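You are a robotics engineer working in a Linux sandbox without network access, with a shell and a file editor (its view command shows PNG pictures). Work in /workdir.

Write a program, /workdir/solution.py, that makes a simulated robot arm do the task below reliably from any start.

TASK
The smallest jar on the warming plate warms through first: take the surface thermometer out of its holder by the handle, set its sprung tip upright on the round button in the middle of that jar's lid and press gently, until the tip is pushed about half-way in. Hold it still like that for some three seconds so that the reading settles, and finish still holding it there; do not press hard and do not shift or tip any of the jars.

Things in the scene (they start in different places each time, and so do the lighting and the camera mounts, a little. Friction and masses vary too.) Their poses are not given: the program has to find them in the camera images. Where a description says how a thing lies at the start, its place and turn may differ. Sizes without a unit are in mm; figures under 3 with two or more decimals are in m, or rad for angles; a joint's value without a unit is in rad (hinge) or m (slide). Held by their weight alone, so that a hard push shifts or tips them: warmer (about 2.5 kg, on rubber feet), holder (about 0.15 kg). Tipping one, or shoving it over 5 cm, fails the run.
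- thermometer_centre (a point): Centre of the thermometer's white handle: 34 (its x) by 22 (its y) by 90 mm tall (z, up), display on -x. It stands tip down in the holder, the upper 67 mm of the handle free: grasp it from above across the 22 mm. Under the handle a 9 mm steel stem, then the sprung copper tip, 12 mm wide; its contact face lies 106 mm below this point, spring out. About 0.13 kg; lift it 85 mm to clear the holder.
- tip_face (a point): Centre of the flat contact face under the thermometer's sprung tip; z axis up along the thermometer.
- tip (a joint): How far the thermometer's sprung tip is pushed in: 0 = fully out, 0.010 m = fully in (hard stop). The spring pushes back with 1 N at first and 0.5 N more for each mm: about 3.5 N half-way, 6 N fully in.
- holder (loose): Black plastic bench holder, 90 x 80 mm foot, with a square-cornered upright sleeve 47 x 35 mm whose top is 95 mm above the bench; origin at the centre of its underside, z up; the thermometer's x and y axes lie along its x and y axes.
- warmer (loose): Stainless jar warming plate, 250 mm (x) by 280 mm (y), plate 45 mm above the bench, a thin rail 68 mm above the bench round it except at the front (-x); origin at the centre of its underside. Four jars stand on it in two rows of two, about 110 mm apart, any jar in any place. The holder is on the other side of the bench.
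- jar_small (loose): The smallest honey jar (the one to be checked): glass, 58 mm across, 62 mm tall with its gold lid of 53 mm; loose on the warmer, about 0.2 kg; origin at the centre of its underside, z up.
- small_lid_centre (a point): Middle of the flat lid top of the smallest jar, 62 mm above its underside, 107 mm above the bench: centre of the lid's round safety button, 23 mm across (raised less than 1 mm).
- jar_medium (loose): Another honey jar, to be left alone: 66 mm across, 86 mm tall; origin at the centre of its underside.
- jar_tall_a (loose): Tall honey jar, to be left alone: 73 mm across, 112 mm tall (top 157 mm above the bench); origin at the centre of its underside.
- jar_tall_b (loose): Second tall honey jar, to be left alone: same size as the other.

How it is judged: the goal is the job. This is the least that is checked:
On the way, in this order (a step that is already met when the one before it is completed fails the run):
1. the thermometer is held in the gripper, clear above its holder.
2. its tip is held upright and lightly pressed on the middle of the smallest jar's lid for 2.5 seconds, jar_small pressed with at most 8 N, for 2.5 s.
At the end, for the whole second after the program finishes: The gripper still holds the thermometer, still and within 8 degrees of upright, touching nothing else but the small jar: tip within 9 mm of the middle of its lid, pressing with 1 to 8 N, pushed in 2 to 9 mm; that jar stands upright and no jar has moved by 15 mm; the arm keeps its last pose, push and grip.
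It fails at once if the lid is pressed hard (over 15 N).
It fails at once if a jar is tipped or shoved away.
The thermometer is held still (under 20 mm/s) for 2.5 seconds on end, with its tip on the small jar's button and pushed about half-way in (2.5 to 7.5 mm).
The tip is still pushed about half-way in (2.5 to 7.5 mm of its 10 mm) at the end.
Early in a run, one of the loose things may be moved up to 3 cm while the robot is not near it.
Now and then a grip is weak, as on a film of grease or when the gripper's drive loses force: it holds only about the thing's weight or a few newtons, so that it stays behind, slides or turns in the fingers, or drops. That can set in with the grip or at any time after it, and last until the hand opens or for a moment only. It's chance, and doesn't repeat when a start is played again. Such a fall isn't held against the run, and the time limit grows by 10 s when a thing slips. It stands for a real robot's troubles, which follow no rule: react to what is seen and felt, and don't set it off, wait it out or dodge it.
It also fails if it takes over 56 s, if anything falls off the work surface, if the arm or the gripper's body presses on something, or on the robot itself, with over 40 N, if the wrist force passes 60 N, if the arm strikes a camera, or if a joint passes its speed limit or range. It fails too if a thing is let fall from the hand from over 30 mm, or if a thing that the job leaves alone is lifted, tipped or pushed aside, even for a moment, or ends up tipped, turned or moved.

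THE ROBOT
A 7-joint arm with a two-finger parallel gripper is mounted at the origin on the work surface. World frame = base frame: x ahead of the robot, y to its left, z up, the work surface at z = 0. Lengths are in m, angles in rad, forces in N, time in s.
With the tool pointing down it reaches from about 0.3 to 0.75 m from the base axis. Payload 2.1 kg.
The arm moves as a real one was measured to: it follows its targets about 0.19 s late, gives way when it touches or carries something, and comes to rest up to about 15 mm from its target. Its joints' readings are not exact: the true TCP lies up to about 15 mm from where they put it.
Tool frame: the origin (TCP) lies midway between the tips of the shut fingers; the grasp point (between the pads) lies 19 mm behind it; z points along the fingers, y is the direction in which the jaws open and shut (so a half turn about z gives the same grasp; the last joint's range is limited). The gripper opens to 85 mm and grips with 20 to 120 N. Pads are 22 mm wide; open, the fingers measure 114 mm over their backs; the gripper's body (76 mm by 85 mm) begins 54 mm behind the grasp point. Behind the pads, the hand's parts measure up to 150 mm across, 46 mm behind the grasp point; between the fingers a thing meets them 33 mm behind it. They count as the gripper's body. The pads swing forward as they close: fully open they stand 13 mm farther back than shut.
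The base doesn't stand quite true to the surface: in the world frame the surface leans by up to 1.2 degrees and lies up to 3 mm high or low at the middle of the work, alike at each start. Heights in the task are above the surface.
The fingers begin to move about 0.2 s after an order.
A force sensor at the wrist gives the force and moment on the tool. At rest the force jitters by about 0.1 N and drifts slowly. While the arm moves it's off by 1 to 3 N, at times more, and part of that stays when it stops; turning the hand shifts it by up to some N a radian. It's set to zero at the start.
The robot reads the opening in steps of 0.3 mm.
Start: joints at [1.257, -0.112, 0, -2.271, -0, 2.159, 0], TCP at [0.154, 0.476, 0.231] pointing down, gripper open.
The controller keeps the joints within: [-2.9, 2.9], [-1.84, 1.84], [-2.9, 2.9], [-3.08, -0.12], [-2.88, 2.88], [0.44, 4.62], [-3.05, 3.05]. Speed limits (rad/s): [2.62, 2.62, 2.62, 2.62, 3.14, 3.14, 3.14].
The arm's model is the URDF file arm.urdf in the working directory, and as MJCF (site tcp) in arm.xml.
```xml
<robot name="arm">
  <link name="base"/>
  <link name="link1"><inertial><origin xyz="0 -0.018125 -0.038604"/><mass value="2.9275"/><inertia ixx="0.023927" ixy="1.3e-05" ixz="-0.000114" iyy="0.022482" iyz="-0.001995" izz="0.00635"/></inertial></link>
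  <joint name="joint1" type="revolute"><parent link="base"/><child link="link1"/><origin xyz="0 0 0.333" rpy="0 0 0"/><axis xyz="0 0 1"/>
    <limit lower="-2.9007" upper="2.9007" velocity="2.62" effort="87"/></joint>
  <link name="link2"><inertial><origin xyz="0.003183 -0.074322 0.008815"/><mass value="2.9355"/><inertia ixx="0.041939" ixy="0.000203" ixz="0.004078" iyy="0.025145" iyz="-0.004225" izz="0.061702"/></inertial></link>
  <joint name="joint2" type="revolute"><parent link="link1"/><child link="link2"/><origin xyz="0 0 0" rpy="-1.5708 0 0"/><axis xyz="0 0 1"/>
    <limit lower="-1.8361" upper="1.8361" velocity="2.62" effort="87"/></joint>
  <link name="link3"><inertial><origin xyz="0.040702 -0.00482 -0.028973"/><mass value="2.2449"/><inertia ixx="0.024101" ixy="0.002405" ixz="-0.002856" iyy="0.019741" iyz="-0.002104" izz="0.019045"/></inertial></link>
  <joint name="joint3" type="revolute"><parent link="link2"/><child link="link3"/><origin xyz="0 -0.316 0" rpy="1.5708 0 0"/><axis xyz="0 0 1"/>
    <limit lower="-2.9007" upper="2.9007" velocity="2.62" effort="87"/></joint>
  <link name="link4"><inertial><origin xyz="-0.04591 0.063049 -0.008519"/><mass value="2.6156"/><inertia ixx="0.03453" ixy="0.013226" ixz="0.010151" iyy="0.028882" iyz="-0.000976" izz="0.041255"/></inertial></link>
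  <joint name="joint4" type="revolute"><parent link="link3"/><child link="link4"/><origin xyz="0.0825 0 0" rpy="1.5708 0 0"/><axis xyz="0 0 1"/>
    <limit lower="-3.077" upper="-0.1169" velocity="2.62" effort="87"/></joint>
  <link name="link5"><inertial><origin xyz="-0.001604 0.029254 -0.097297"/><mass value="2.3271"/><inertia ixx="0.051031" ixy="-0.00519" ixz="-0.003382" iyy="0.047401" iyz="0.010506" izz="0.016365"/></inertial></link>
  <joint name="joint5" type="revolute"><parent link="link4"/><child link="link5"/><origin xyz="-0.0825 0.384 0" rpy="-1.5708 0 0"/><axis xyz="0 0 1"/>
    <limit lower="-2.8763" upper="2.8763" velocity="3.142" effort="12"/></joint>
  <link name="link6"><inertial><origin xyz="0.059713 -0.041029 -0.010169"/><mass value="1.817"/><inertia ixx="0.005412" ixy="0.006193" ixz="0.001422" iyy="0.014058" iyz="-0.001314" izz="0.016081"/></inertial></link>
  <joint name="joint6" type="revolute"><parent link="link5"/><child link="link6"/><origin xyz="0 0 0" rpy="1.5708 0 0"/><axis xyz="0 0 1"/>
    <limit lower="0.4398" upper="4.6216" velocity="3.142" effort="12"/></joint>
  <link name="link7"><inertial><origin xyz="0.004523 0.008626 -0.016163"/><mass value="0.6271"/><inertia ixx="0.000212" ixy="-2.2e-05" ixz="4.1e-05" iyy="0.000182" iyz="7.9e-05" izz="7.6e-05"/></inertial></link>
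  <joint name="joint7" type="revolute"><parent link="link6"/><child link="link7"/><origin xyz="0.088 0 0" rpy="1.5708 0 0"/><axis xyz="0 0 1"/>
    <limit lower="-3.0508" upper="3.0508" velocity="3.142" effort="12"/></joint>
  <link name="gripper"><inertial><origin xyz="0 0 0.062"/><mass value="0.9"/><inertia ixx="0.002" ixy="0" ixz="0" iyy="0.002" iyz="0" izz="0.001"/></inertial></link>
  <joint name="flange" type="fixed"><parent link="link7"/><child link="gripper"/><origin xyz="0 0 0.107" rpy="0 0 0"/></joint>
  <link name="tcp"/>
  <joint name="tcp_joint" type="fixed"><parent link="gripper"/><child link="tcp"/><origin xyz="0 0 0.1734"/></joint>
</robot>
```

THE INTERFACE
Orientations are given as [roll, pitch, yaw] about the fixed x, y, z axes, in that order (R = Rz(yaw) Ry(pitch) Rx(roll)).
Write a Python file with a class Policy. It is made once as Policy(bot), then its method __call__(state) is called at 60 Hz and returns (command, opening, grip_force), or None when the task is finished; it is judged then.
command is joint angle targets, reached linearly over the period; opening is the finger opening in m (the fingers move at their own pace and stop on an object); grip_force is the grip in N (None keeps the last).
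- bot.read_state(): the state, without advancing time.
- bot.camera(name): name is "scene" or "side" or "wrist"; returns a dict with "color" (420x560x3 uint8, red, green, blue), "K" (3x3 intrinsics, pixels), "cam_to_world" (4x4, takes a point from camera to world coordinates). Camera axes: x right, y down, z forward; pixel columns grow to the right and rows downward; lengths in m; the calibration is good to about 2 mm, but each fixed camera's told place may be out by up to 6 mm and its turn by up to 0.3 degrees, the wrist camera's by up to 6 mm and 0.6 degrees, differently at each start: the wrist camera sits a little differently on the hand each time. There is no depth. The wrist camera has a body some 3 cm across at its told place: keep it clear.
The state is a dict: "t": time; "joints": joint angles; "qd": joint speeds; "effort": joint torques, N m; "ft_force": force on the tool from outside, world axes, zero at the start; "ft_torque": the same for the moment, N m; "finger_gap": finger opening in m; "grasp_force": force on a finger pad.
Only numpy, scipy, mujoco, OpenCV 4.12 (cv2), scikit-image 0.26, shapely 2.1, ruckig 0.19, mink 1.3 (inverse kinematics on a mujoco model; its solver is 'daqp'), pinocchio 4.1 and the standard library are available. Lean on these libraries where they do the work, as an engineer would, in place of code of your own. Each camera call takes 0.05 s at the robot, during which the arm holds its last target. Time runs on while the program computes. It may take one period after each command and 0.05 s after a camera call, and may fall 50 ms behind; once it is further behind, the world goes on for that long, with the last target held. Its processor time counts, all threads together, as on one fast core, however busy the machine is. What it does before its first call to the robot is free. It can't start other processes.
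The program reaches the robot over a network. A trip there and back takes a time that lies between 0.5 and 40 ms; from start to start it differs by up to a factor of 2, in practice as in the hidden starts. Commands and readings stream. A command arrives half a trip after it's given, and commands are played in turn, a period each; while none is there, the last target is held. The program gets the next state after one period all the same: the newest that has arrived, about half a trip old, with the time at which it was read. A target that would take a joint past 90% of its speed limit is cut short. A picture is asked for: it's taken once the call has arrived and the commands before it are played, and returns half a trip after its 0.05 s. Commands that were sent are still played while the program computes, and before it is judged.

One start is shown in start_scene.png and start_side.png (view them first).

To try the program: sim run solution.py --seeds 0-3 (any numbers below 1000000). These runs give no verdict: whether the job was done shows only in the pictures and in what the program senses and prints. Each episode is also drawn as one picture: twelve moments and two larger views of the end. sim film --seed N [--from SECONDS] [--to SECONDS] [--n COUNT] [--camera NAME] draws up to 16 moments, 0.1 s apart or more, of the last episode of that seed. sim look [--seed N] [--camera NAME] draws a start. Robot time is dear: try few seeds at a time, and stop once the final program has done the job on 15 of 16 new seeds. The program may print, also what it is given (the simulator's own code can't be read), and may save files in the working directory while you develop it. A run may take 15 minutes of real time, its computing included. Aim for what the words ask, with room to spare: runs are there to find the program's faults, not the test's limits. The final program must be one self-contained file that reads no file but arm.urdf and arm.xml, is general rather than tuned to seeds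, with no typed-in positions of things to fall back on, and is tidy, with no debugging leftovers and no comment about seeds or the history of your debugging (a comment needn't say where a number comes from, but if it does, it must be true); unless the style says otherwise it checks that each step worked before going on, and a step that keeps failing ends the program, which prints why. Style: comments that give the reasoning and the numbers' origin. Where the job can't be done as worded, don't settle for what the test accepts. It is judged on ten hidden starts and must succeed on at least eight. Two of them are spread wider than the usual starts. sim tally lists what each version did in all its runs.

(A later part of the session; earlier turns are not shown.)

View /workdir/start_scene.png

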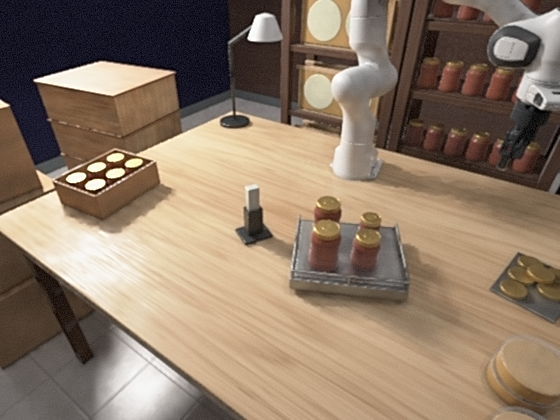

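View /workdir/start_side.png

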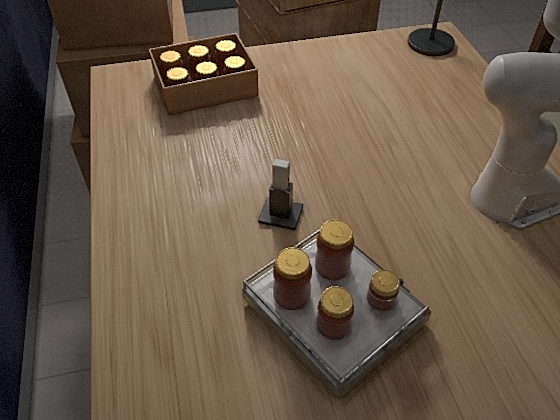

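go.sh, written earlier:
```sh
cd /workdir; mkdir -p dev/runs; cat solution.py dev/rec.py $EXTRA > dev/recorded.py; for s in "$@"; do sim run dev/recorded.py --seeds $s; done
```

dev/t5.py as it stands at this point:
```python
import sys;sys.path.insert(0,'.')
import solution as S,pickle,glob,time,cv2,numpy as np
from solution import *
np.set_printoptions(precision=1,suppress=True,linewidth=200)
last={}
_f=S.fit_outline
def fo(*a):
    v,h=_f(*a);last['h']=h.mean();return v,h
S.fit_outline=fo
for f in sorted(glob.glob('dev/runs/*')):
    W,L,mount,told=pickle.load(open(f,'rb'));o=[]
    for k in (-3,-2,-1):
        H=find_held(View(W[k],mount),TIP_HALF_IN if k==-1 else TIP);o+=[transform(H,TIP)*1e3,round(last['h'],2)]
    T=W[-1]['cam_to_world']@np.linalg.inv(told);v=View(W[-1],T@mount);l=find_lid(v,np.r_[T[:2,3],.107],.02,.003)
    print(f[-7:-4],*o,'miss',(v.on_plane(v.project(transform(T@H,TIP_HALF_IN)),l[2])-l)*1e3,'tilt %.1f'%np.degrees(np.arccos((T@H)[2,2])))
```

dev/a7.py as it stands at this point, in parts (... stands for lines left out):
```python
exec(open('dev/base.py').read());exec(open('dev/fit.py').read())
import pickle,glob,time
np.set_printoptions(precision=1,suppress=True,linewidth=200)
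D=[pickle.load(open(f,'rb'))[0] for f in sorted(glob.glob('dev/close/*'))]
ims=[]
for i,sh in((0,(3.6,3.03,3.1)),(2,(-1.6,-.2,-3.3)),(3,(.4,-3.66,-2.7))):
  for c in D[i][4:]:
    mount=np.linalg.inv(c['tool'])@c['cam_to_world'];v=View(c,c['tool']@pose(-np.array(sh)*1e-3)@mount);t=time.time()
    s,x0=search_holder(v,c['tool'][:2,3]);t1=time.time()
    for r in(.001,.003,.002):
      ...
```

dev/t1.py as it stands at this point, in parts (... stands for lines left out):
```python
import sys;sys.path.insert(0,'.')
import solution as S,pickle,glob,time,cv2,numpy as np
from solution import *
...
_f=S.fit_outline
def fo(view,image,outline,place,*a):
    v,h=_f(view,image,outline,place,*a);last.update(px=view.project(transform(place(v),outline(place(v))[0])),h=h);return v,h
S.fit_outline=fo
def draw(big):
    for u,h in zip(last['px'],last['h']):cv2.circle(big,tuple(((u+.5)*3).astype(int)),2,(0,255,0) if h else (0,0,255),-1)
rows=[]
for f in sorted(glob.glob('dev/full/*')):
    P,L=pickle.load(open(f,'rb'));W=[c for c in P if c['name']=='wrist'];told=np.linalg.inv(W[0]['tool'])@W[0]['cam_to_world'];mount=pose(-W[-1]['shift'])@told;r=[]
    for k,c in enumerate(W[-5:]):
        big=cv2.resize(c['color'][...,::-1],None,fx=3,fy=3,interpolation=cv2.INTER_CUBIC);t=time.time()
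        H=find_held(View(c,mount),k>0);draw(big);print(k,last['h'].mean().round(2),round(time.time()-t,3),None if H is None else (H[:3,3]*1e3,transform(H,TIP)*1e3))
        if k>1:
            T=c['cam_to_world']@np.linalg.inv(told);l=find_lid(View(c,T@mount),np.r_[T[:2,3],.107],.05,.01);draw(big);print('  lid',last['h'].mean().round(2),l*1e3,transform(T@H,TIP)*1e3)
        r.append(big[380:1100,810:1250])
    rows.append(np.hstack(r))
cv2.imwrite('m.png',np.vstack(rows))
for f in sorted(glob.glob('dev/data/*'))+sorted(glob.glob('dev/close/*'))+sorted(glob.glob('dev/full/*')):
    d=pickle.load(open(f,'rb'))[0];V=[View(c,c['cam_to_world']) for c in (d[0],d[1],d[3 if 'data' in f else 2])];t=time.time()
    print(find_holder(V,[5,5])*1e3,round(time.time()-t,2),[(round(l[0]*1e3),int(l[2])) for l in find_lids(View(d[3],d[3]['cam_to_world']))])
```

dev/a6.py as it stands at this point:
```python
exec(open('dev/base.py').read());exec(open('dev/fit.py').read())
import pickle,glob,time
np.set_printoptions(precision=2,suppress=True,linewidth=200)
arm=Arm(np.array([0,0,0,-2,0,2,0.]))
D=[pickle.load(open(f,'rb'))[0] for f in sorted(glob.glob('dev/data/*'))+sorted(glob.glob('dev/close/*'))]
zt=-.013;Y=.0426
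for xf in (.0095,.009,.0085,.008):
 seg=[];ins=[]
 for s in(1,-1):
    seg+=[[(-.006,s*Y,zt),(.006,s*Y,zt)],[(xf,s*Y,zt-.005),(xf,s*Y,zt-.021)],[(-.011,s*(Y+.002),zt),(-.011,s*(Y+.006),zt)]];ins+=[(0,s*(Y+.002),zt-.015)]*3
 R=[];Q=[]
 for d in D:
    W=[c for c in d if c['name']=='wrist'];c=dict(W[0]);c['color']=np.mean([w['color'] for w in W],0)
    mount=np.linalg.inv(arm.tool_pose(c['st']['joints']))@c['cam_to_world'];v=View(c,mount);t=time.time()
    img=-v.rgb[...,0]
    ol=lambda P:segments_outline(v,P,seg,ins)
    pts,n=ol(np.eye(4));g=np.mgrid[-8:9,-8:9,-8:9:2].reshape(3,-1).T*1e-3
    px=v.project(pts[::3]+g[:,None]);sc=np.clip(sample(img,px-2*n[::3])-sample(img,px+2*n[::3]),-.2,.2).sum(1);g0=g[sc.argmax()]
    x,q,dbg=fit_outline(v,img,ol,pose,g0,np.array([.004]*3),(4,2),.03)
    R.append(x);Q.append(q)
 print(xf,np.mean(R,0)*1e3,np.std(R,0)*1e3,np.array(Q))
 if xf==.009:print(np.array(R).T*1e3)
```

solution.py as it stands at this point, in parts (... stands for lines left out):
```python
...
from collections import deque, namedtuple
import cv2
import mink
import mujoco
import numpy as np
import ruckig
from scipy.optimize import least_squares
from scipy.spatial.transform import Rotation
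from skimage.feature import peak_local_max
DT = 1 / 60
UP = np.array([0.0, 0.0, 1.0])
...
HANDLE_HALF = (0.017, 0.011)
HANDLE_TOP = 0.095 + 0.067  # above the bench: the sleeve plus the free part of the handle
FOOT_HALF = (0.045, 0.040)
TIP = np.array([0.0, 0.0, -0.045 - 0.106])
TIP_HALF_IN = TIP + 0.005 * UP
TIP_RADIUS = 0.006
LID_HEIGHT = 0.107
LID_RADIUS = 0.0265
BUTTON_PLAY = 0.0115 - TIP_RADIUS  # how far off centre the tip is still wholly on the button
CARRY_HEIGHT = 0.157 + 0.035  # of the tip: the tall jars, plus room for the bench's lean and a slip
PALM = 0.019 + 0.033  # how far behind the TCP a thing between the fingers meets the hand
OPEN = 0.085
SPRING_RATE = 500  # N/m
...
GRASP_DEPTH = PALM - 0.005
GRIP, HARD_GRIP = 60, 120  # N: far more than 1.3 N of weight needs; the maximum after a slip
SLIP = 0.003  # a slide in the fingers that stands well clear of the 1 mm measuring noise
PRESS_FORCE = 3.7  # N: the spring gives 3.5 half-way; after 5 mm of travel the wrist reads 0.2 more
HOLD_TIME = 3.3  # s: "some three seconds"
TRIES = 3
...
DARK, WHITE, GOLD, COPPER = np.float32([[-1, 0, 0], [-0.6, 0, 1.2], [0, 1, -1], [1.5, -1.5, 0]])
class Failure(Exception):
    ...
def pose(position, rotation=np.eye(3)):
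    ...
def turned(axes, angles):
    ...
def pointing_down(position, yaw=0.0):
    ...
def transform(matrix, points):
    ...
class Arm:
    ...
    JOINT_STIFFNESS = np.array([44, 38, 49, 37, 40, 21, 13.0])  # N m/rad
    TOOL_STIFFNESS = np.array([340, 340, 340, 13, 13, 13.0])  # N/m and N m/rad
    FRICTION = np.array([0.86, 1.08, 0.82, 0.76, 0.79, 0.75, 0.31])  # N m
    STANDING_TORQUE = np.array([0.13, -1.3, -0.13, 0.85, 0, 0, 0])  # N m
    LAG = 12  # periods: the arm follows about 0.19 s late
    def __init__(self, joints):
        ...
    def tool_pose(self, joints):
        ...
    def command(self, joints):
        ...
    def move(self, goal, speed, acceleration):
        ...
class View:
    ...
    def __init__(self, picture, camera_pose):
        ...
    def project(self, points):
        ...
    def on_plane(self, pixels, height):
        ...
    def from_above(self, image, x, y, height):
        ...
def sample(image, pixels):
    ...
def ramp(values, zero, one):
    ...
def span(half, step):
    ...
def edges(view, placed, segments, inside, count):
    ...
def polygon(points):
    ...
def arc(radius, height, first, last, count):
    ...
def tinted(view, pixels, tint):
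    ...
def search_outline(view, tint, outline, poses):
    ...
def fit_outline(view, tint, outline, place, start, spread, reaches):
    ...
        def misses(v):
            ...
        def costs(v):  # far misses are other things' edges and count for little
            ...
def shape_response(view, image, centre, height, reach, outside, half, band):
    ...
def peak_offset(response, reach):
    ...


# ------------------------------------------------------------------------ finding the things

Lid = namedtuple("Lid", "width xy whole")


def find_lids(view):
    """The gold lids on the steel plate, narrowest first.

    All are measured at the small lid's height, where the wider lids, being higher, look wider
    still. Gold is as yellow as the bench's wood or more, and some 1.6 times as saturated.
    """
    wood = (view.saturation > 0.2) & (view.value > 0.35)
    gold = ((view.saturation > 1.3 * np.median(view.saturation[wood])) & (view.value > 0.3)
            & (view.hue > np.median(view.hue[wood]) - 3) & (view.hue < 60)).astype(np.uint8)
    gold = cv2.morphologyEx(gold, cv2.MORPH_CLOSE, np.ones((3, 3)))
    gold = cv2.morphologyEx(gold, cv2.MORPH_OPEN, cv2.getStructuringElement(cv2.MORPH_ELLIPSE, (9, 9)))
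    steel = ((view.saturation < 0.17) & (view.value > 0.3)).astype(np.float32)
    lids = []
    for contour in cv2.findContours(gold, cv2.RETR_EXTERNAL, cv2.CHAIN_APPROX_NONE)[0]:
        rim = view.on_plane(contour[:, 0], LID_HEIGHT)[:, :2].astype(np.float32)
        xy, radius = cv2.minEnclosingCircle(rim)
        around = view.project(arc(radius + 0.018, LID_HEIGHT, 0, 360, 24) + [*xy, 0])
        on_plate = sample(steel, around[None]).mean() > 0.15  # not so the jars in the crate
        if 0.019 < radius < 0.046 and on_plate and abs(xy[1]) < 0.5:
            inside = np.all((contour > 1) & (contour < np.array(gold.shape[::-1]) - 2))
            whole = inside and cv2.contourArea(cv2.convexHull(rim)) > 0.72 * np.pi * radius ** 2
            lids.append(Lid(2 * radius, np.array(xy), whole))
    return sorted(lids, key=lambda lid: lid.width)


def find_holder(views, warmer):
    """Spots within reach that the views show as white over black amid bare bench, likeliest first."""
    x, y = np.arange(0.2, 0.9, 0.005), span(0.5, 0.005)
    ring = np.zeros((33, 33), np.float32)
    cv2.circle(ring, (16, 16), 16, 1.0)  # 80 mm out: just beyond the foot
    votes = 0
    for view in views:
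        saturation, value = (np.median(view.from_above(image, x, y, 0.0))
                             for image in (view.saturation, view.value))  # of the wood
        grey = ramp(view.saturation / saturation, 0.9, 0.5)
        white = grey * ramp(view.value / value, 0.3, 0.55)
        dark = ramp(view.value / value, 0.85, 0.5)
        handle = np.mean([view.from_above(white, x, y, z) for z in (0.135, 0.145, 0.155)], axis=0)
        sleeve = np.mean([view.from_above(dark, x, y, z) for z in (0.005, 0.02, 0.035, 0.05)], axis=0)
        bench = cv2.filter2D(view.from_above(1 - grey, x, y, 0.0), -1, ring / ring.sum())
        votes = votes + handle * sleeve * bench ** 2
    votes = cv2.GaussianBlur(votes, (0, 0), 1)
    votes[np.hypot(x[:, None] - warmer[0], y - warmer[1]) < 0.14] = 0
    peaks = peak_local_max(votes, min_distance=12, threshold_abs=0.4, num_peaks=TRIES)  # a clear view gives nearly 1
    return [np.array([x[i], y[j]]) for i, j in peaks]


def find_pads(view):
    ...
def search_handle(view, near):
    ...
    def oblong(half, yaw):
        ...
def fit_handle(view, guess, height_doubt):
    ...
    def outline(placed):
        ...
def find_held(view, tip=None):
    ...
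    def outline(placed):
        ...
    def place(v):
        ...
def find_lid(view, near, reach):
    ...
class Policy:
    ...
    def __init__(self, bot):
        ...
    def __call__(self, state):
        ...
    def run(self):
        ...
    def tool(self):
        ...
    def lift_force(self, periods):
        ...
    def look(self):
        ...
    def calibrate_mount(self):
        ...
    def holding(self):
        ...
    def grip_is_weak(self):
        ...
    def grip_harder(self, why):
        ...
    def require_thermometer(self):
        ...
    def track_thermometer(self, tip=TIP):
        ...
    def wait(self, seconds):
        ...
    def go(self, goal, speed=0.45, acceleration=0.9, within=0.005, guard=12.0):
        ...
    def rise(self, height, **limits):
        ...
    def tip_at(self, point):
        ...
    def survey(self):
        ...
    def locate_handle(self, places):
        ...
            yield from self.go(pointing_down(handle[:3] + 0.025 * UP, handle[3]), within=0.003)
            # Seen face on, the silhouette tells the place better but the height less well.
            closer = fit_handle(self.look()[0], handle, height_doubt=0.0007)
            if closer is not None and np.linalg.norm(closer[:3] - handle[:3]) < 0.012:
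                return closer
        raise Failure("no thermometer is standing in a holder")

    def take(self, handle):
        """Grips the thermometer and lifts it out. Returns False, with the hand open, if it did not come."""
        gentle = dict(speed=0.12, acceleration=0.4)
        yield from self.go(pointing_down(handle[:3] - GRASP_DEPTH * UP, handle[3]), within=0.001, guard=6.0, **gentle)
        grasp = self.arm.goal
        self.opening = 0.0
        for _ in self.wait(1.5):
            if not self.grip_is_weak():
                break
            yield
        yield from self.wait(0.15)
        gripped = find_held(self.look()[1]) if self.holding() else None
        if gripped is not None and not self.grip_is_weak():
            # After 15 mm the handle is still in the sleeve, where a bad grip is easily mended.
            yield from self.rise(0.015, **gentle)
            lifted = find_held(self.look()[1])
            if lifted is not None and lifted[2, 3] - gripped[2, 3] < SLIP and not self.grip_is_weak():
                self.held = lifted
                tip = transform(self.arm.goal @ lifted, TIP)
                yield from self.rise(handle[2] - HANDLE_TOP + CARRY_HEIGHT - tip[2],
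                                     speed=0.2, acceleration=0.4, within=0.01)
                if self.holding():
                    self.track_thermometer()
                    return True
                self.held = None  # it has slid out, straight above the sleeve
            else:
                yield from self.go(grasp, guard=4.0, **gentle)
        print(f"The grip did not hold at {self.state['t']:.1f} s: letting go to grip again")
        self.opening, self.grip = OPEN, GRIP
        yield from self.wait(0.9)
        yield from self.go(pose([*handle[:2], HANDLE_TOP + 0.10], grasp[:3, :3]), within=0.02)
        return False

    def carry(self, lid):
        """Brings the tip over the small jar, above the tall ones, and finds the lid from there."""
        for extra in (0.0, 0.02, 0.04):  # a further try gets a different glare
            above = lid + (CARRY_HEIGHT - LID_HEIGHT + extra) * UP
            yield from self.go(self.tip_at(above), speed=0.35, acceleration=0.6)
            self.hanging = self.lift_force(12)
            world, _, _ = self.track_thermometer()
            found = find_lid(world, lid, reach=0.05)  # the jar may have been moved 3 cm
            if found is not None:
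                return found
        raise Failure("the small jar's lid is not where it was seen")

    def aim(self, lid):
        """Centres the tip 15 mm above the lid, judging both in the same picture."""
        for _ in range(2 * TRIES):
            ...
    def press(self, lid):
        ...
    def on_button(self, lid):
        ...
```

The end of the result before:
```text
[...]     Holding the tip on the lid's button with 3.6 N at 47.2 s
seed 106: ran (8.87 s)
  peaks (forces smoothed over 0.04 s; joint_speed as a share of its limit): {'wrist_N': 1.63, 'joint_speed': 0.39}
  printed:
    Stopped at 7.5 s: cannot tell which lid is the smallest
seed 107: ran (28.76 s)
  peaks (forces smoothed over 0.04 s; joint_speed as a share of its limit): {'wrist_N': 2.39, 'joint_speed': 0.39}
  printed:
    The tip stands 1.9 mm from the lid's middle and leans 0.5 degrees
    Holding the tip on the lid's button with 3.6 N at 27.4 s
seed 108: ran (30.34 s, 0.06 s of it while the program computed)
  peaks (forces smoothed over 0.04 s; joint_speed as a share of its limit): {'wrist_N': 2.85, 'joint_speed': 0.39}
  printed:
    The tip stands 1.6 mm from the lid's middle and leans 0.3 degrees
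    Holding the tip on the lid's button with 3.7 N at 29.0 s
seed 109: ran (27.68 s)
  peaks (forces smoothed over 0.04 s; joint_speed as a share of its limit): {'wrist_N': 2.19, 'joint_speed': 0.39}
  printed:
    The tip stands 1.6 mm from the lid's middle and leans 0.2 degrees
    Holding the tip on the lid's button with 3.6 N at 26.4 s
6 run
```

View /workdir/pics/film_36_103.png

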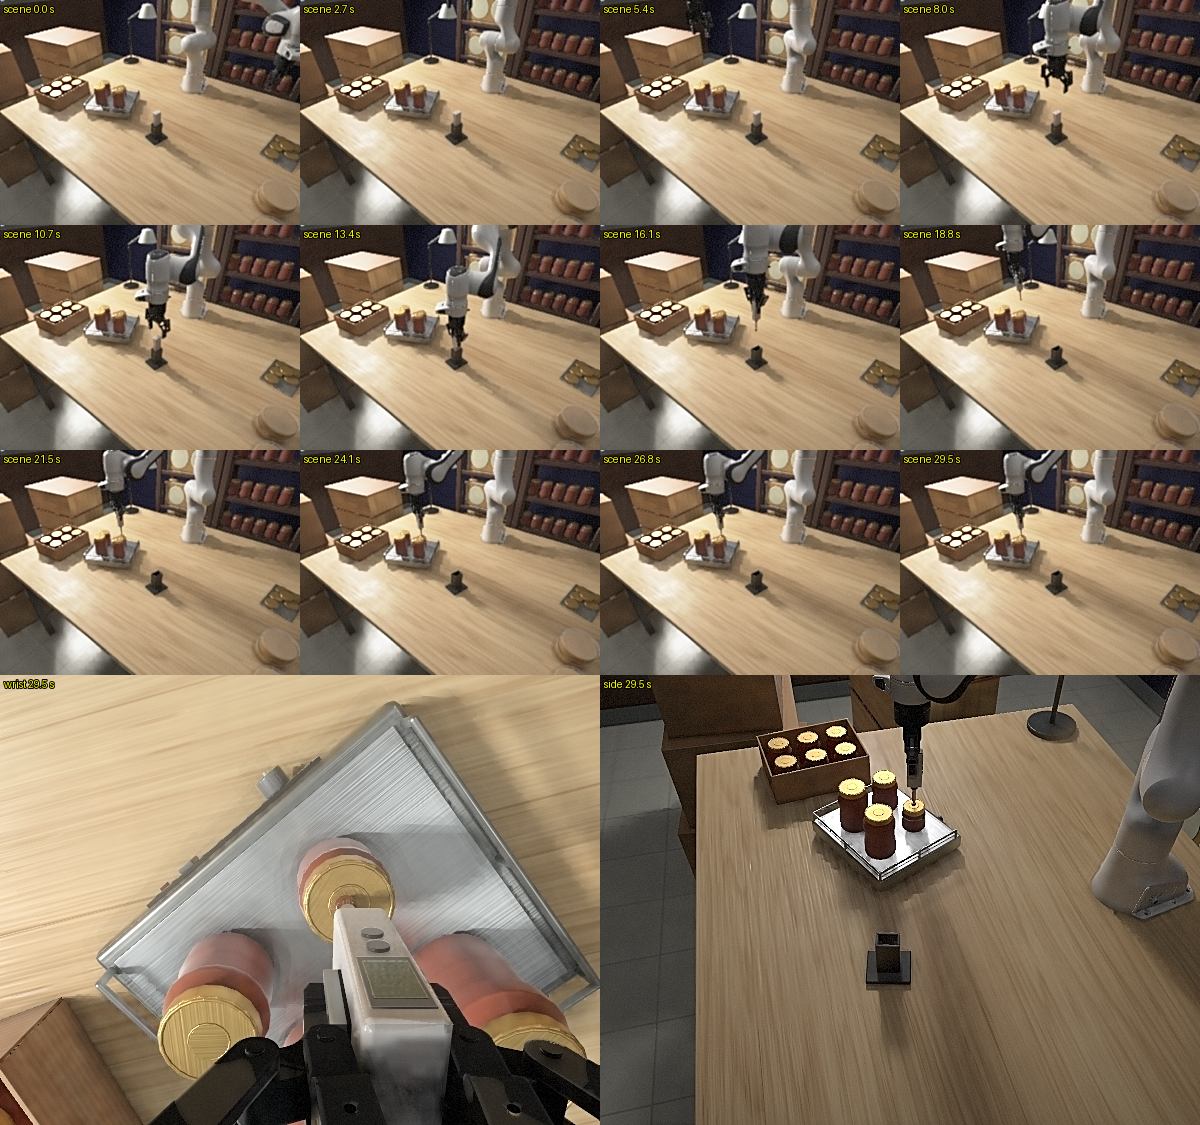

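```bash
cd /workdir; sim film --seed 105 --from 11 --to 14 --n 8 --camera wrist; sim film --seed 104 --from 11.5 --to 14.3 --n 8 --camera wrist; bash dev/go.sh 106 105; python -c "
import pickle,cv2,numpy as np
W=pickle.load(open('dev/runs/r13.pkl','rb'))[0]
I=[c['color'][...,::-1] for c in W[1:5]]
S=[cv2.applyColorMap(cv2.cvtColor(cv2.GaussianBlur(i,(0,0),.9),cv2.COLOR_BGR2HSV)[...,1],cv2.COLORMAP_JET) for i in I]
cv2.imwrite('m.png',np.vstack([np.hstack(I),np.hstack(S)]))"
```

View /workdir/m.png

```text
picture: /workdir/pics/part_0_105.png
picture: /workdir/pics/part_1_104.png
seed 106: ran (8.87 s)
  peaks (forces smoothed over 0.04 s; joint_speed as a share of its limit): {'wrist_N': 1.63, 'joint_speed': 0.39}
  printed:
    2.9 find_lids q0.00 [(72, 1)]
    5.4 find_lids q0.00 [(56, 1)]
    6.3 find_lids q0.00 [(55, 1)]
    7.5 find_lids q0.00 [(57, 1)]
    Stopped at 7.5 s: cannot tell which lid is the smallest
    saved 13
seed 106 drawn, picture: /workdir/pics/film_43_106.png
1 run
seed 105: ran (29.37 s)
  peaks (forces smoothed over 0.04 s; joint_speed as a share of its limit): {'wrist_N': 3.45, 'joint_speed': 0.39}
  printed:
    2.9 find_lids q0.00 [(52, 1), (58, 1), (69, 1), (74, 1)]
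    4.8 find_lids q0.00 [(51, 1), (61, 1), (73, 1), (73, 1)]
    6.8 find_pads q1.00 [-1.2 -5.9 -0.5]
    6.8 fit_handle q0.94 [ 586.2 -176.3  162.    -3.5]
    8.8 fit_handle q0.88 [ 586.7 -174.5  162.4   -3.9]
    11.4 find_held q0.88 [  0.5   0.3 102. ]
    12.3 find_held q0.97 [  0.2   0.  102.2]
    14.2 find_held q0.98 [ -0.5   0.6 102.3]
    16.5 find_held q1.00 [  0.5   0.2 102.1]
    16.5 find_lid q0.92 [672.3 174.2 103.9]
    19.1 find_held q0.93 [ -0.2   0.4 102.3]
    19.1 find_lid q0.79 [671.  174.8 107.2]
    20.1 find_held q0.95 [ -0.3   0.5 102.3]
    20.1 find_lid q0.77 [671.  174.8 107.8]
    25.2 find_held q0.95 [ -0.    0.1 102.3]
    25.2 find_lid q0.75 [670.7 175.1 108.1]
    The tip stands 0.6 mm from the lid's middle and leans 0.8 degrees
    Holding the tip on the lid's button with 3.6 N at 28.1 s
    saved 14
seed 105 drawn, picture: /workdir/pics/film_44_105.png
1 run
```

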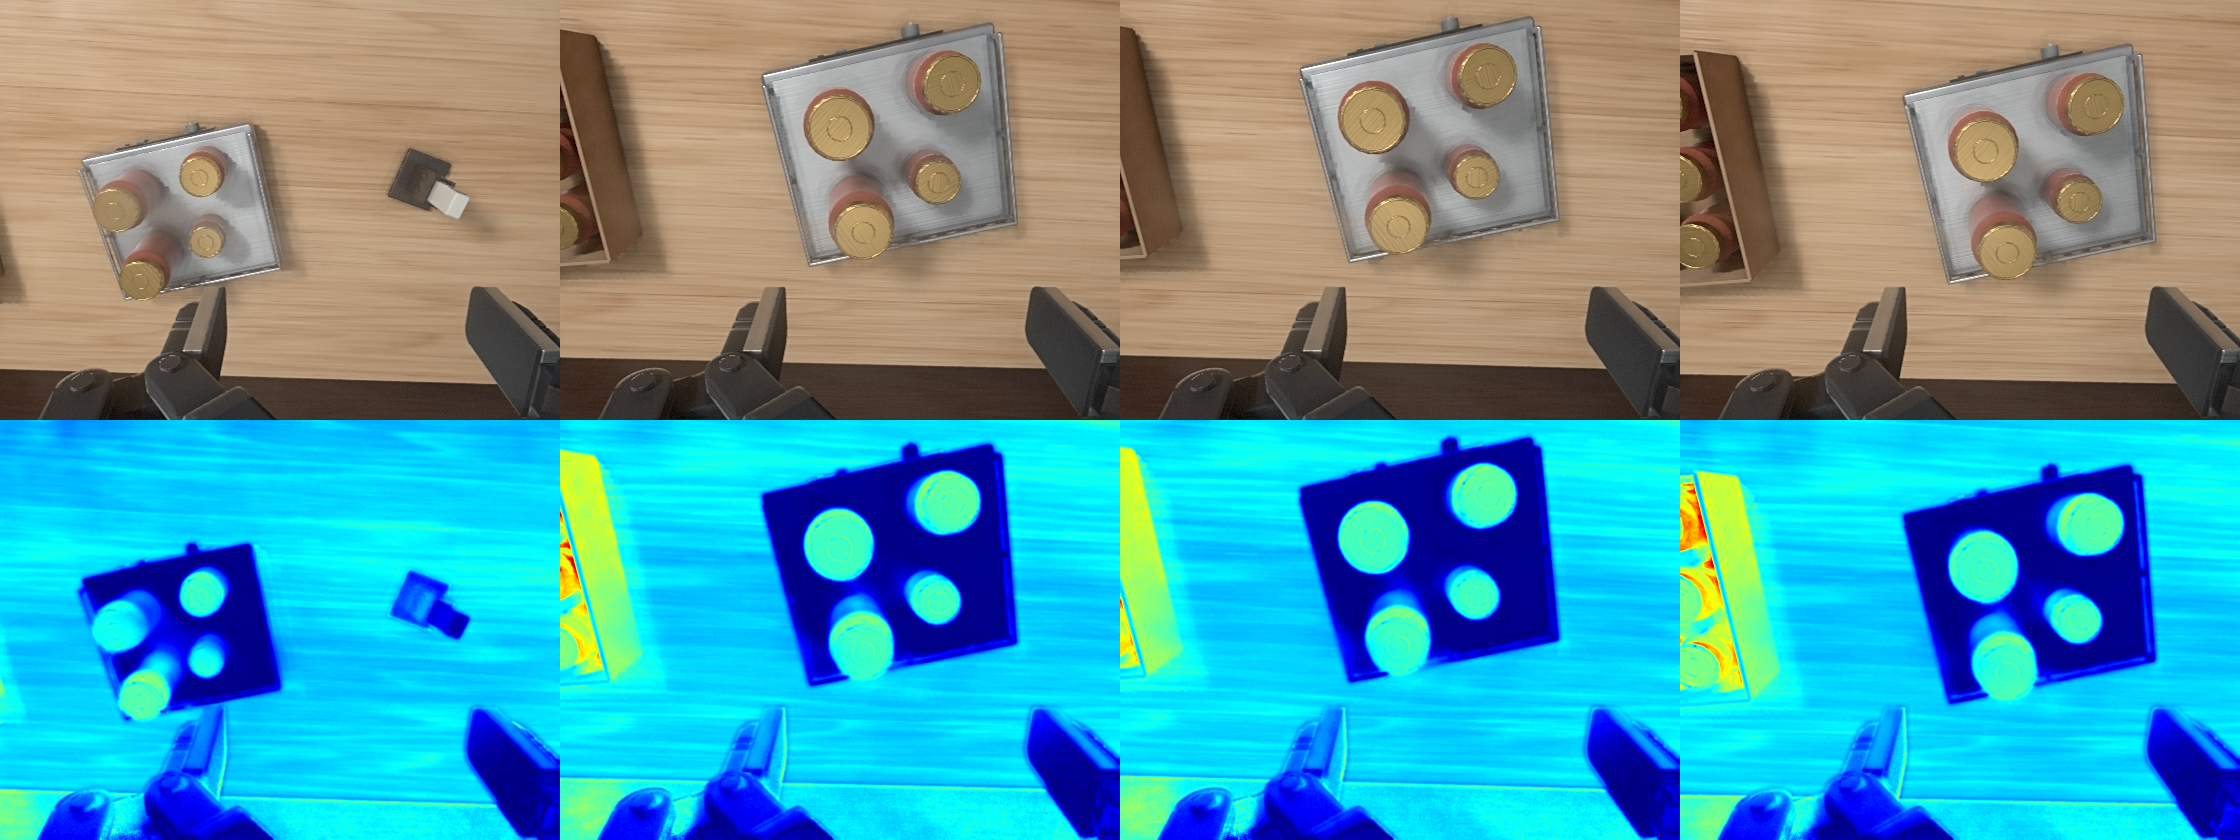

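```bash
cd /workdir; python - <<'E'
s=open('solution.py').read()
a=s.index("def find_lids(view):");b=s.index("def find_holder(")
s=s[:a]+'''def find_lids(view):
    """The gold lids on the steel plate, narrowest first.

    All are measured at the small lid's height, where the wider lids, being higher, look wider
    still. Gold is yellower than the bench's wood, by how much depends on the light: of several
    thresholds, the one that shows the most whole lids is used.
    """
    yellow = (view.rgb @ GOLD) / np.maximum(view.value, 0.3)
    wood = np.median(yellow[(view.saturation > 0.2) & (view.value > 0.35)])
    steel = np.float32((view.saturation < 0.17) & (view.value > 0.3))
    disc = cv2.getStructuringElement(cv2.MORPH_ELLIPSE, (9, 9))

    def lids_above(threshold):
        gold = cv2.morphologyEx(np.uint8(yellow > threshold), cv2.MORPH_CLOSE, np.ones((3, 3)))
        gold = cv2.morphologyEx(gold, cv2.MORPH_OPEN, disc)
        for contour in cv2.findContours(gold, cv2.RETR_LIST, cv2.CHAIN_APPROX_NONE)[0]:
            rim = np.float32(view.on_plane(contour[:, 0], LID_HEIGHT)[:, :2])
            xy, radius = cv2.minEnclosingCircle(rim)
            around = view.project(arc(radius + 0.018, LID_HEIGHT, 0, 360, 24) + [*xy, 0])
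            on_plate = sample(steel, around[None]).mean() > 0.15  # not so the jars in the crate
            if 0.021 < radius < 0.046 and on_plate and abs(xy[1]) < 0.5:
                inside = np.all((contour > 1) & (contour < np.array(gold.shape[::-1]) - 2))
                whole = inside and cv2.contourArea(rim) > 0.72 * np.pi * radius ** 2
                yield Lid(2 * radius, np.array(xy), bool(whole))

    choices = [sorted(lids_above(factor * wood), key=lambda lid: lid.width) for factor in (1.3, 1.15, 1.45, 1.6)]
    return max(choices, key=lambda lids: (sum(lid.whole for lid in lids), len(lids)))


'''+s[b:]
open('solution.py','w').write(s)
E
cat > dev/t7.py <<'E'
import sys;sys.path.insert(0,'.')
import pickle,glob,numpy as np,time
from solution import *
C=[]
for f in sorted(glob.glob('dev/runs/*')):C.append((f,pickle.load(open(f,'rb'))[0][1:3]))
for f in sorted(glob.glob('dev/close/*')+glob.glob('dev/full/*')):C.append((f,pickle.load(open(f,'rb'))[0][2:4]))
for f in sorted(glob.glob('dev/data/*')):C.append((f,pickle.load(open(f,'rb'))[0][3:4]))
for f,W in C:
    o=[]
    for c in W:
        v=View(c,c['cam_to_world']);t=time.time();L=find_lids(v);t=time.time()-t;y=(v.rgb@GOLD)/np.maximum(v.value,.3);w=np.median(y[(v.saturation>.2)&(v.value>.35)])
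        o.append(' '.join('%d%s(%.1f)'%(l.width*1e3,'' if l.whole else '?',sample(cv2.blur(y,(9,9)),v.project(np.r_[l.xy,.107])[None,None])[0,0]/w) for l in L).ljust(40))
    print(f[4:],*o,round(t,3))
E
python dev/t7.py
```

View /workdir/pics/part_0_105.png

```text
runs/r00.pkl 47(1.5) 57(1.4) 66(1.5) 67(1.5)          52(1.5) 58(1.5) 70(1.6) 74(1.5)          0.019
runs/r01.pkl 56(1.9) 64(1.9) 72(1.8) 77(1.8)          53(1.8) 62(1.8) 77(1.7) 78(1.8)          0.024
runs/r02.pkl 55(1.9) 64(1.8) 72(1.9) 78(1.8)          52(1.8) 65(1.8) 73(1.8) 78(1.8)          0.029
runs/r03.pkl 51(1.6) 60(1.5) 75(1.6) 75(1.6)          51(1.6) 60(1.5) 70(1.5) 74(1.5)          0.022
runs/r04.pkl 51(1.5) 64(1.5) 71(1.5) 71(1.5)          51(1.6) 59(1.6) 70(1.6) 72(1.6)          0.022
runs/r05.pkl 51(1.9) 62(1.9) 69(1.9) 71(1.9)          52(1.9) 66(1.9) 72(1.9) 73(1.9)          0.018
runs/r06.pkl 52(1.7) 61(1.7) 67(1.7) 71(1.7)          52(1.7) 60(1.7) 72(1.7) 77(1.6)          0.02
runs/r07.pkl 54(1.7) 67(1.7) 72(1.6) 76(1.6)          53(1.7) 61(1.7) 71(1.7) 73(1.7)          0.021
runs/r08.pkl 52(1.8) 63(1.8) 68?(1.8) 75?(1.8)        51(1.7) 60(1.8) 70(1.8) 73(1.7)          0.032
runs/r09.pkl 62(1.9) 65(1.8) 73(1.9) 78(1.9)          53(1.8) 62(1.9) 72(1.8) 76(1.9)          0.024
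runs/r10.pkl 50(1.6) 60(1.6) 68(1.7) 71(1.7)          50(1.6) 59(1.6) 71(1.6) 73(1.6)          0.024
runs/r11.pkl 50(1.5) 58(1.5) 67(1.5) 71(1.5)          48(1.5) 57(1.5) 67(1.5) 72(1.5)          0.019
runs/r12.pkl 56(1.6) 63(1.7) 75(1.7) 79(1.7)          52(1.7) 61(1.7) 74(1.7) 76(1.7)          0.024
runs/r13.pkl 44(1.4) 56(1.6) 60(1.4) 74(1.7)          49(1.6) 59(1.7) 69(1.6) 74(1.6)          0.021
runs/r14.pkl 57(2.0) 65(1.9) 72(1.9) 77(2.0)          55(1.9) 63(1.9) 73(1.9) 73(1.9)          0.017
close/c00.pkl 50(1.6) 61(1.6) 68(1.6) 71(1.7)          50(1.6) 60(1.6) 69(1.6) 72(1.6)          0.019
close/c01.pkl 58(1.8) 63(1.8) 74?(1.9)                 52(1.7) 60(1.8) 72(1.8) 72?(1.8)         0.02
close/c02.pkl 51(1.7) 63(1.7) 76(1.7) 76(1.7)          51(1.7) 65(1.6) 72(1.6) 73(1.7)          0.024
close/c03.pkl 51(1.5) 59(1.6) 71(1.5) 75?(1.6)         50(1.6) 59(1.6) 70(1.6) 71?(1.6)         0.024
full/c00.pkl 56(1.8) 62(1.8) 68?(1.8) 71(1.8)         54(1.7) 61(1.8) 71(1.8) 71(1.8)          0.023
full/c01.pkl 50(1.6) 64(1.6) 74(1.7) 77(1.7)          49(1.6) 59(1.6) 74(1.6) 75(1.7)          0.025
data/o00.pkl 59(1.9) 67(1.9) 80(1.9) 81(1.9)          0.018
data/o01.pkl 54(1.5) 60(1.5) 75(1.5) 78(1.5)          0.017
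data/o02.pkl 64(1.6) 75(1.6) 79(1.6)                  0.016
data/o03.pkl 58(1.7) 69(1.7) 77?(1.6) 83(1.7)         0.017
data/o04.pkl 52(1.7) 60(1.7) 74?(1.8) 76(1.8)         0.016
data/o05.pkl 59?(1.8) 60?(1.8) 75(1.8) 77(1.8)        0.02
data/o06.pkl 59(2.0) 70(2.0) 75(1.9) 79(1.9)          0.017
data/o07.pkl 58(1.7) 67(1.7) 80(1.7)                  0.017
data/o08.pkl 60(2.0) 72(1.9) 77(1.9) 81(1.9)          0.016
data/o09.pkl 52(1.7) 69(1.8) 77(1.8) 77(1.8)          0.019
```

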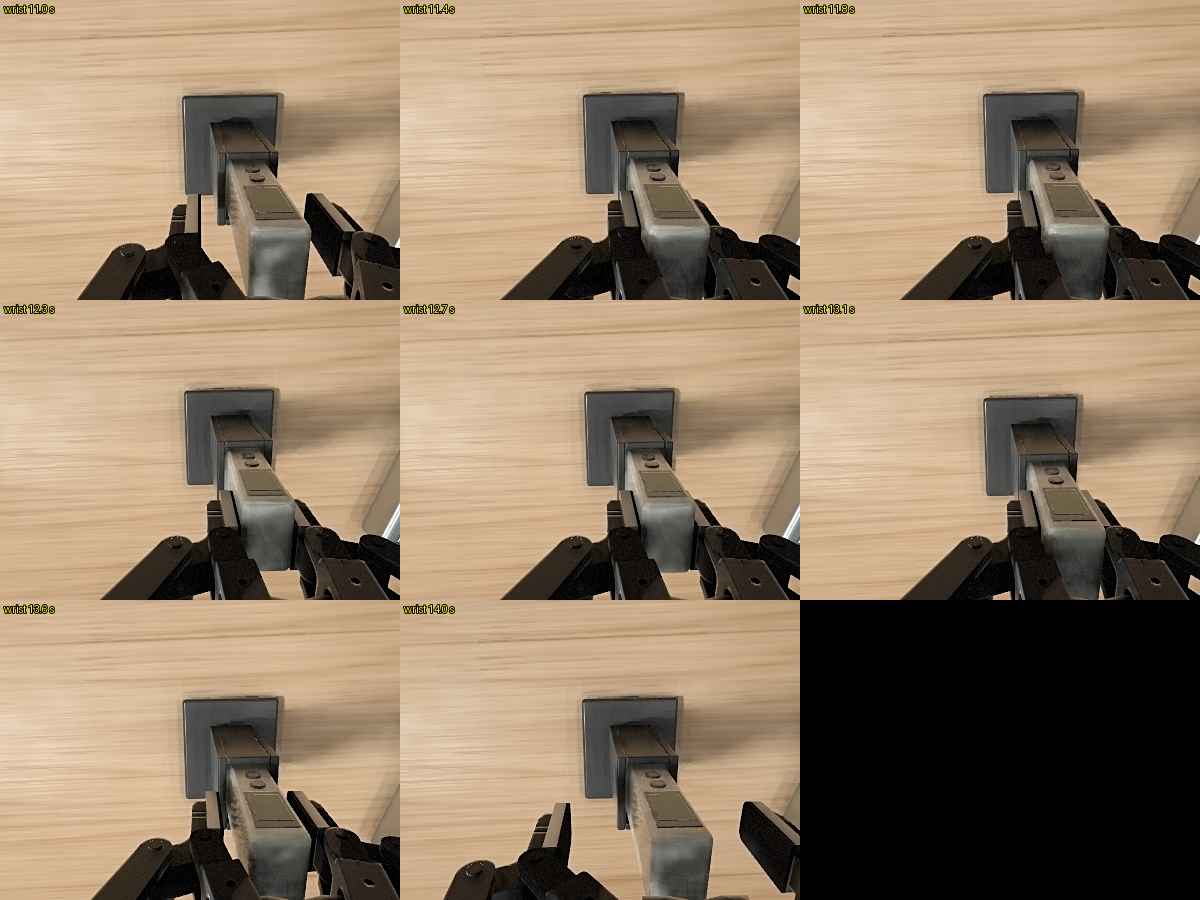

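```bash
cd /workdir; python - <<'E'
s=open('solution.py').read()
a=s.index("    def take(self, handle):");b=s.index("    def carry(")
s=s[:a]+'''    def take(self, handle):
        """Grips the thermometer and lifts it out. Returns False, with the hand open, if it did not come."""
        grasp = pointing_down(handle[:3] - GRASP_DEPTH * UP, handle[3])
        for _ in range(TRIES):
            yield from self.go(grasp, within=0.001, guard=6.0, **GENTLE)
            if (yield from self.close_and_try_grip()):
                tip = transform(self.arm.goal @ self.held, TIP)
                yield from self.rise(handle[2] - HANDLE_TOP + CARRY_HEIGHT - tip[2], within=0.01, **GENTLE)
                if self.holding():
                    self.track_thermometer()
                    return True
                yield from self.let_go("It slid out above the holder")
                break  # it may have dropped back in, but that has to be seen
            yield from self.let_go("The grip did not hold")
        yield from self.go(pose([*handle[:2], HANDLE_TOP + 0.10], grasp[:3, :3]), within=0.02)
        return False

    def close_and_try_grip(self):
        """Closes and lifts 15 mm: the handle is then still in the sleeve, where a bad grip is easily mended."""
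        self.opening = 0.0
        for _ in self.wait(1.5):
            if not self.grip_is_weak():
                break
            yield
        yield from self.wait(0.15)
        gripped = find_held(self.look()[1]) if self.holding() else None
        if gripped is None or self.grip_is_weak():
            return False
        yield from self.rise(0.015, **GENTLE)
        lifted = find_held(self.look()[1])
        slide = 0.0 if lifted is None else lifted[2, 3] - gripped[2, 3]
        if lifted is None or slide > SLIP or self.grip_is_weak():
            yield from self.rise(min(slide - 0.015, 0), guard=4.0, **GENTLE)  # set it down before letting go
            return False
        self.held = lifted
        return True

    def let_go(self, why):
        print(f"{why} at {self.state['t']:.1f} s: opening to grip again")
        self.held, self.opening, self.grip = None, OPEN, GRIP
        yield from self.wait(0.8)

'''+s[b:]
s=s.replace("TRIES = 3\n","GENTLE = dict(speed=0.18, acceleration=0.4)  # a lift at this pace adds only 4% to the weight\nTRIES = 3\n")
open('solution.py','w').write(s)
E
EXTRA=dev/s_sleeve.py bash dev/go.sh 106; sim run solution.py --seeds 200-207 | grep -v drawn
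```

```text
seed 106: ran (33.35 s)
  peaks (forces smoothed over 0.04 s; joint_speed as a share of its limit): {'wrist_N': 2.35, 'joint_speed': 0.39}
  printed:
    2.9 find_lids q0.00 [(45, 1), (57, 1), (61, 1), (74, 1)]
    5.2 find_lids q0.00 [(50, 1), (58, 1), (69, 1), (71, 1)]
    7.8 find_pads q0.97 [ 0.1 -1.3 -1.5]
    7.8 fit_handle q0.96 [539.8 231.1 161.1 -21.2]
    10.0 fit_handle q0.96 [539.  231.4 160.9 -20.9]
    12.6 find_held q0.97 [  0.2  -0.5 103.5]
    loosen 12.9917
    13.5 find_held q0.93 [ -1.   -0.7 121.5]
    The grip did not hold at 13.9 s: opening to grip again
    16.8 find_held q0.90 [ -1.2  -1.5 105.8]
    17.7 find_held q0.93 [ -1.   -1.3 105.7]
    19.6 find_held q0.95 [ -0.7   0.2 105.4]
    22.3 find_held q0.86 [  0.   -0.4 105.5]
    22.3 find_lid q0.96 [ 630.8 -126.3   99.3]
    24.9 find_held q0.89 [ -0.3  -0.4 105.5]
    24.9 find_lid q0.71 [ 630.6 -125.2  103.1]
    29.1 find_held q0.88 [ -0.   -0.4 105.4]
    29.1 find_lid q0.71 [ 630.4 -124.9  104.1]
    The tip stands 1.7 mm from the lid's middle and leans 0.6 degrees
    Holding the tip on the lid's button with 3.8 N at 32.0 s
    saved 15
seed 106 drawn, picture: /workdir/pics/film_45_106.png
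1 run
seed 200: ran (33.18 s)
  peaks (forces smoothed over 0.04 s; joint_speed as a share of its limit): {'wrist_N': 3.09, 'joint_speed': 0.39}
  printed:
    The grip did not hold at 13.5 s: opening to grip again
    The tip stands 0.8 mm from the lid's middle and leans 0.5 degrees
    Holding the tip on the lid's button with 3.6 N at 31.9 s
seed 201: ran (31.39 s)
  peaks (forces smoothed over 0.04 s; joint_speed as a share of its limit): {'wrist_N': 3.61, 'joint_speed': 0.39}
  printed:
    The tip stands 1.9 mm from the lid's middle and leans 0.5 degrees
    Holding the tip on the lid's button with 3.7 N at 30.1 s
seed 202: ran (27.39 s)
  peaks (forces smoothed over 0.04 s; joint_speed as a share of its limit): {'wrist_N': 2.84, 'joint_speed': 0.39}
  printed:
    The tip stands 4.0 mm from the lid's middle and leans 0.4 degrees
    Holding the tip on the lid's button with 3.7 N at 26.1 s
seed 203: ran (28.79 s)
  peaks (forces smoothed over 0.04 s; joint_speed as a share of its limit): {'wrist_N': 3.37, 'joint_speed': 0.39}
  printed:
    The tip stands 1.0 mm from the lid's middle and leans 0.2 degrees
    Holding the tip on the lid's button with 3.7 N at 27.5 s
seed 204: ran (29.69 s)
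  peaks (forces smoothed over 0.04 s; joint_speed as a share of its limit): {'wrist_N': 3.41, 'joint_speed': 0.39}
  printed:
    The tip stands 1.3 mm from the lid's middle and leans 0.6 degrees
    Holding the tip on the lid's button with 3.5 N at 28.4 s
seed 205: ran (29.32 s)
  peaks (forces smoothed over 0.04 s; joint_speed as a share of its limit): {'wrist_N': 3.3, 'joint_speed': 0.39}
  printed:
    The tip stands 0.3 mm from the lid's middle and leans 0.4 degrees
    Holding the tip on the lid's button with 3.7 N at 28.0 s
seed 206: ran (29.33 s)
  peaks (forces smoothed over 0.04 s; joint_speed as a share of its limit): {'wrist_N': 3.22, 'joint_speed': 0.39}
  printed:
    The tip stands 2.7 mm from the lid's middle and leans 0.7 degrees
    Holding the tip on the lid's button with 3.7 N at 28.0 s
seed 207: ran (28.19 s)
  peaks (forces smoothed over 0.04 s; joint_speed as a share of its limit): {'wrist_N': 3.07, 'joint_speed': 0.39}
  printed:
    The grip has lost force at 13.2 s: gripping harder
    The tip stands 0.5 mm from the lid's middle and leans 0.8 degrees
    Holding the tip on the lid's button with 3.6 N at 26.9 s
8 run
```

```bash
cd /workdir; sim run solution.py --seeds 208-215 | grep -v drawn; sim tally | tail -4; python -c "
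import cv2,glob,numpy as np
I=[]
for s in range(200,216):
    f=glob.glob('pics/film_*_%d.png'%s)[-1];i=cv2.imread(f);a=np.hstack([i[790:1010,250:450],cv2.resize(i[675:1125,660:1100],(240,220),interpolation=cv2.INTER_AREA)]);cv2.putText(a,str(s),(3,16),0,.6,(0,255,0),2);I.append(a)
cv2.imwrite('m.png',np.vstack([np.hstack(I[k:k+4]) for k in range(0,16,4)]))"
```

View /workdir/m.png

```text
seed 208: ran (30.02 s)
  peaks (forces smoothed over 0.04 s; joint_speed as a share of its limit): {'wrist_N': 3.19, 'joint_speed': 0.39}
  printed:
    The tip stands 1.0 mm from the lid's middle and leans 0.1 degrees
    Holding the tip on the lid's button with 3.5 N at 28.7 s
seed 209: ran (26.67 s)
  peaks (forces smoothed over 0.04 s; joint_speed as a share of its limit): {'wrist_N': 2.34, 'joint_speed': 0.39}
  printed:
    The tip stands 1.4 mm from the lid's middle and leans 0.2 degrees
    Holding the tip on the lid's button with 3.5 N at 25.4 s
seed 210: ran (30.84 s)
  peaks (forces smoothed over 0.04 s; joint_speed as a share of its limit): {'wrist_N': 3.25, 'joint_speed': 0.39}
  printed:
    The tip stands 1.4 mm from the lid's middle and leans 0.6 degrees
    Holding the tip on the lid's button with 3.6 N at 29.5 s
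seed 211: ran (27.5 s)
  peaks (forces smoothed over 0.04 s; joint_speed as a share of its limit): {'wrist_N': 3.45, 'joint_speed': 0.39}
  printed:
    The tip stands 1.7 mm from the lid's middle and leans 0.4 degrees
    Holding the tip on the lid's button with 3.6 N at 26.2 s
seed 212: ran (29.05 s)
  peaks (forces smoothed over 0.04 s; joint_speed as a share of its limit): {'wrist_N': 3.65, 'joint_speed': 0.39}
  printed:
    The tip stands 2.0 mm from the lid's middle and leans 0.4 degrees
    Holding the tip on the lid's button with 3.6 N at 27.7 s
seed 213: ran (28.58 s)
  peaks (forces smoothed over 0.04 s; joint_speed as a share of its limit): {'wrist_N': 2.41, 'joint_speed': 0.39}
  printed:
    The tip stands 1.3 mm from the lid's middle and leans 0.3 degrees
    Holding the tip on the lid's button with 3.6 N at 27.3 s
seed 214: ran (31.32 s)
  peaks (forces smoothed over 0.04 s; joint_speed as a share of its limit): {'wrist_N': 3.72, 'joint_speed': 0.39}
  printed:
    The tip stands 0.4 mm from the lid's middle and leans 0.2 degrees
    Holding the tip on the lid's button with 3.6 N at 30.0 s
seed 215: ran (34.07 s)
  peaks (forces smoothed over 0.04 s; joint_speed as a share of its limit): {'wrist_N': 4.86, 'joint_speed': 0.39}
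  printed:
    The grip did not hold at 13.9 s: opening to grip again
    The tip stands 0.6 mm from the lid's middle and leans 0.5 degrees
    Holding the tip on the lid's button with 3.6 N at 32.8 s
8 run
version 11, solution.py: 10 runs, on seeds 100-109; peak wrist force 8 N, highest fall 0 mm, largest shift of a thing to be left alone 0 mm
version 12, dev/recorded.py: 2 runs, on seeds 105-106; peak wrist force 4 N, highest fall 0 mm, largest shift of a thing to be left alone 0 mm
version 13, dev/recorded.py: 1 runs, on seeds 106; peak wrist force 2 N, highest fall 0 mm, largest shift of a thing to be left alone 0 mm
version 14, solution.py as it stands: 16 runs, on seeds 200-215; peak wrist force 5 N, highest fall 0 mm, largest shift of a thing to be left alone 0 mm
```

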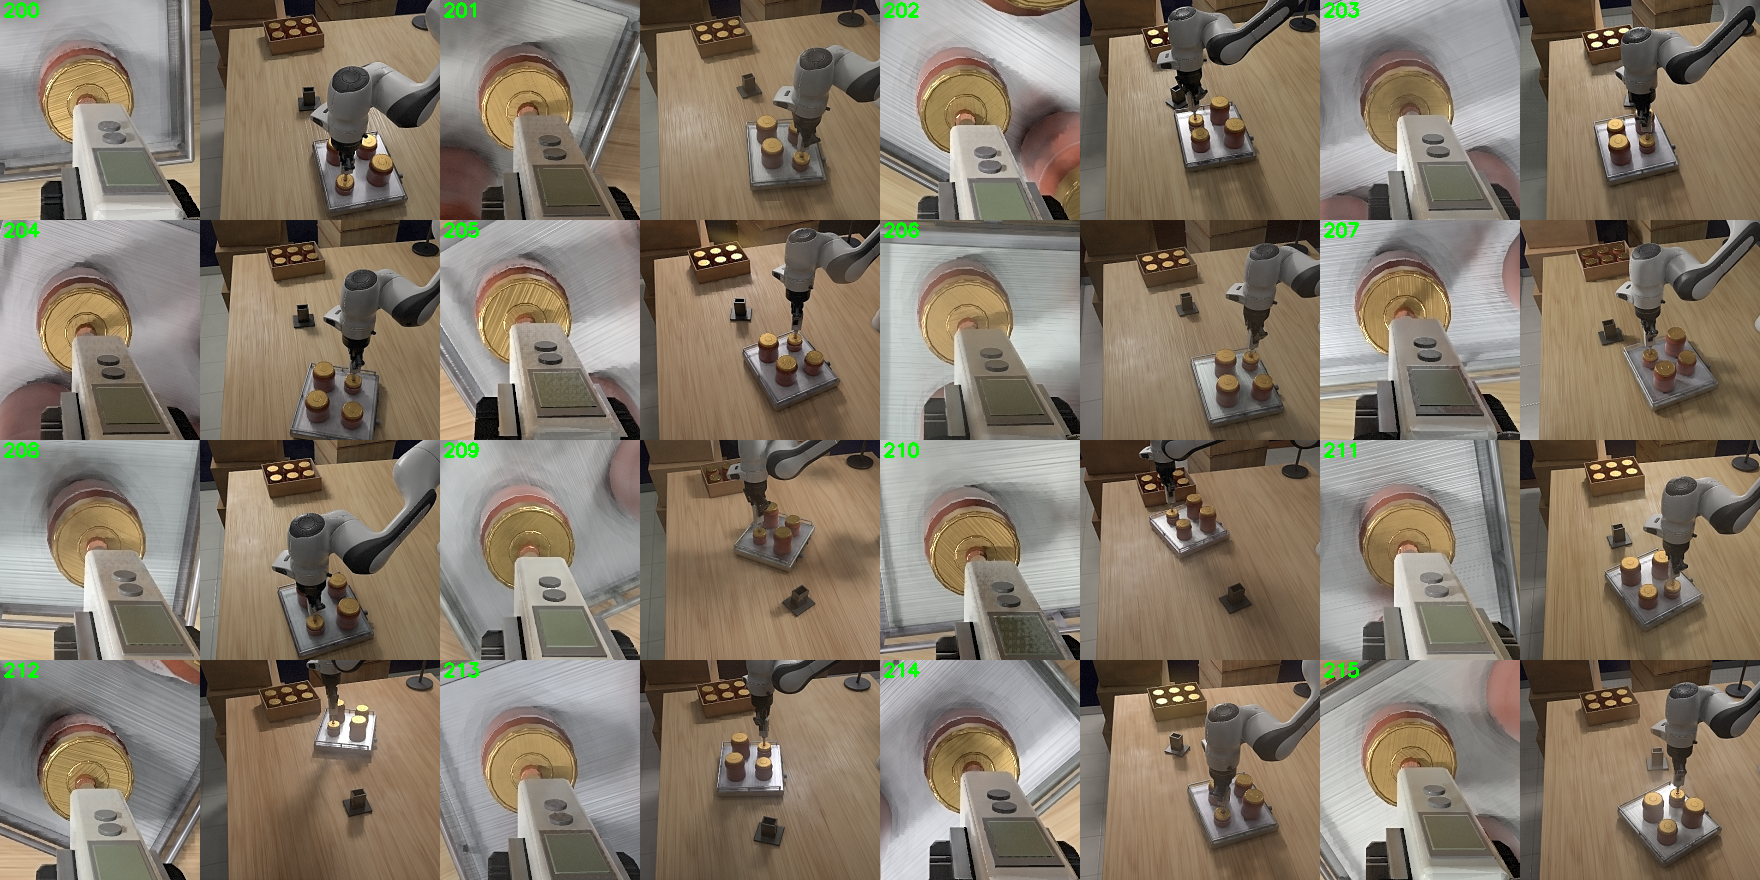

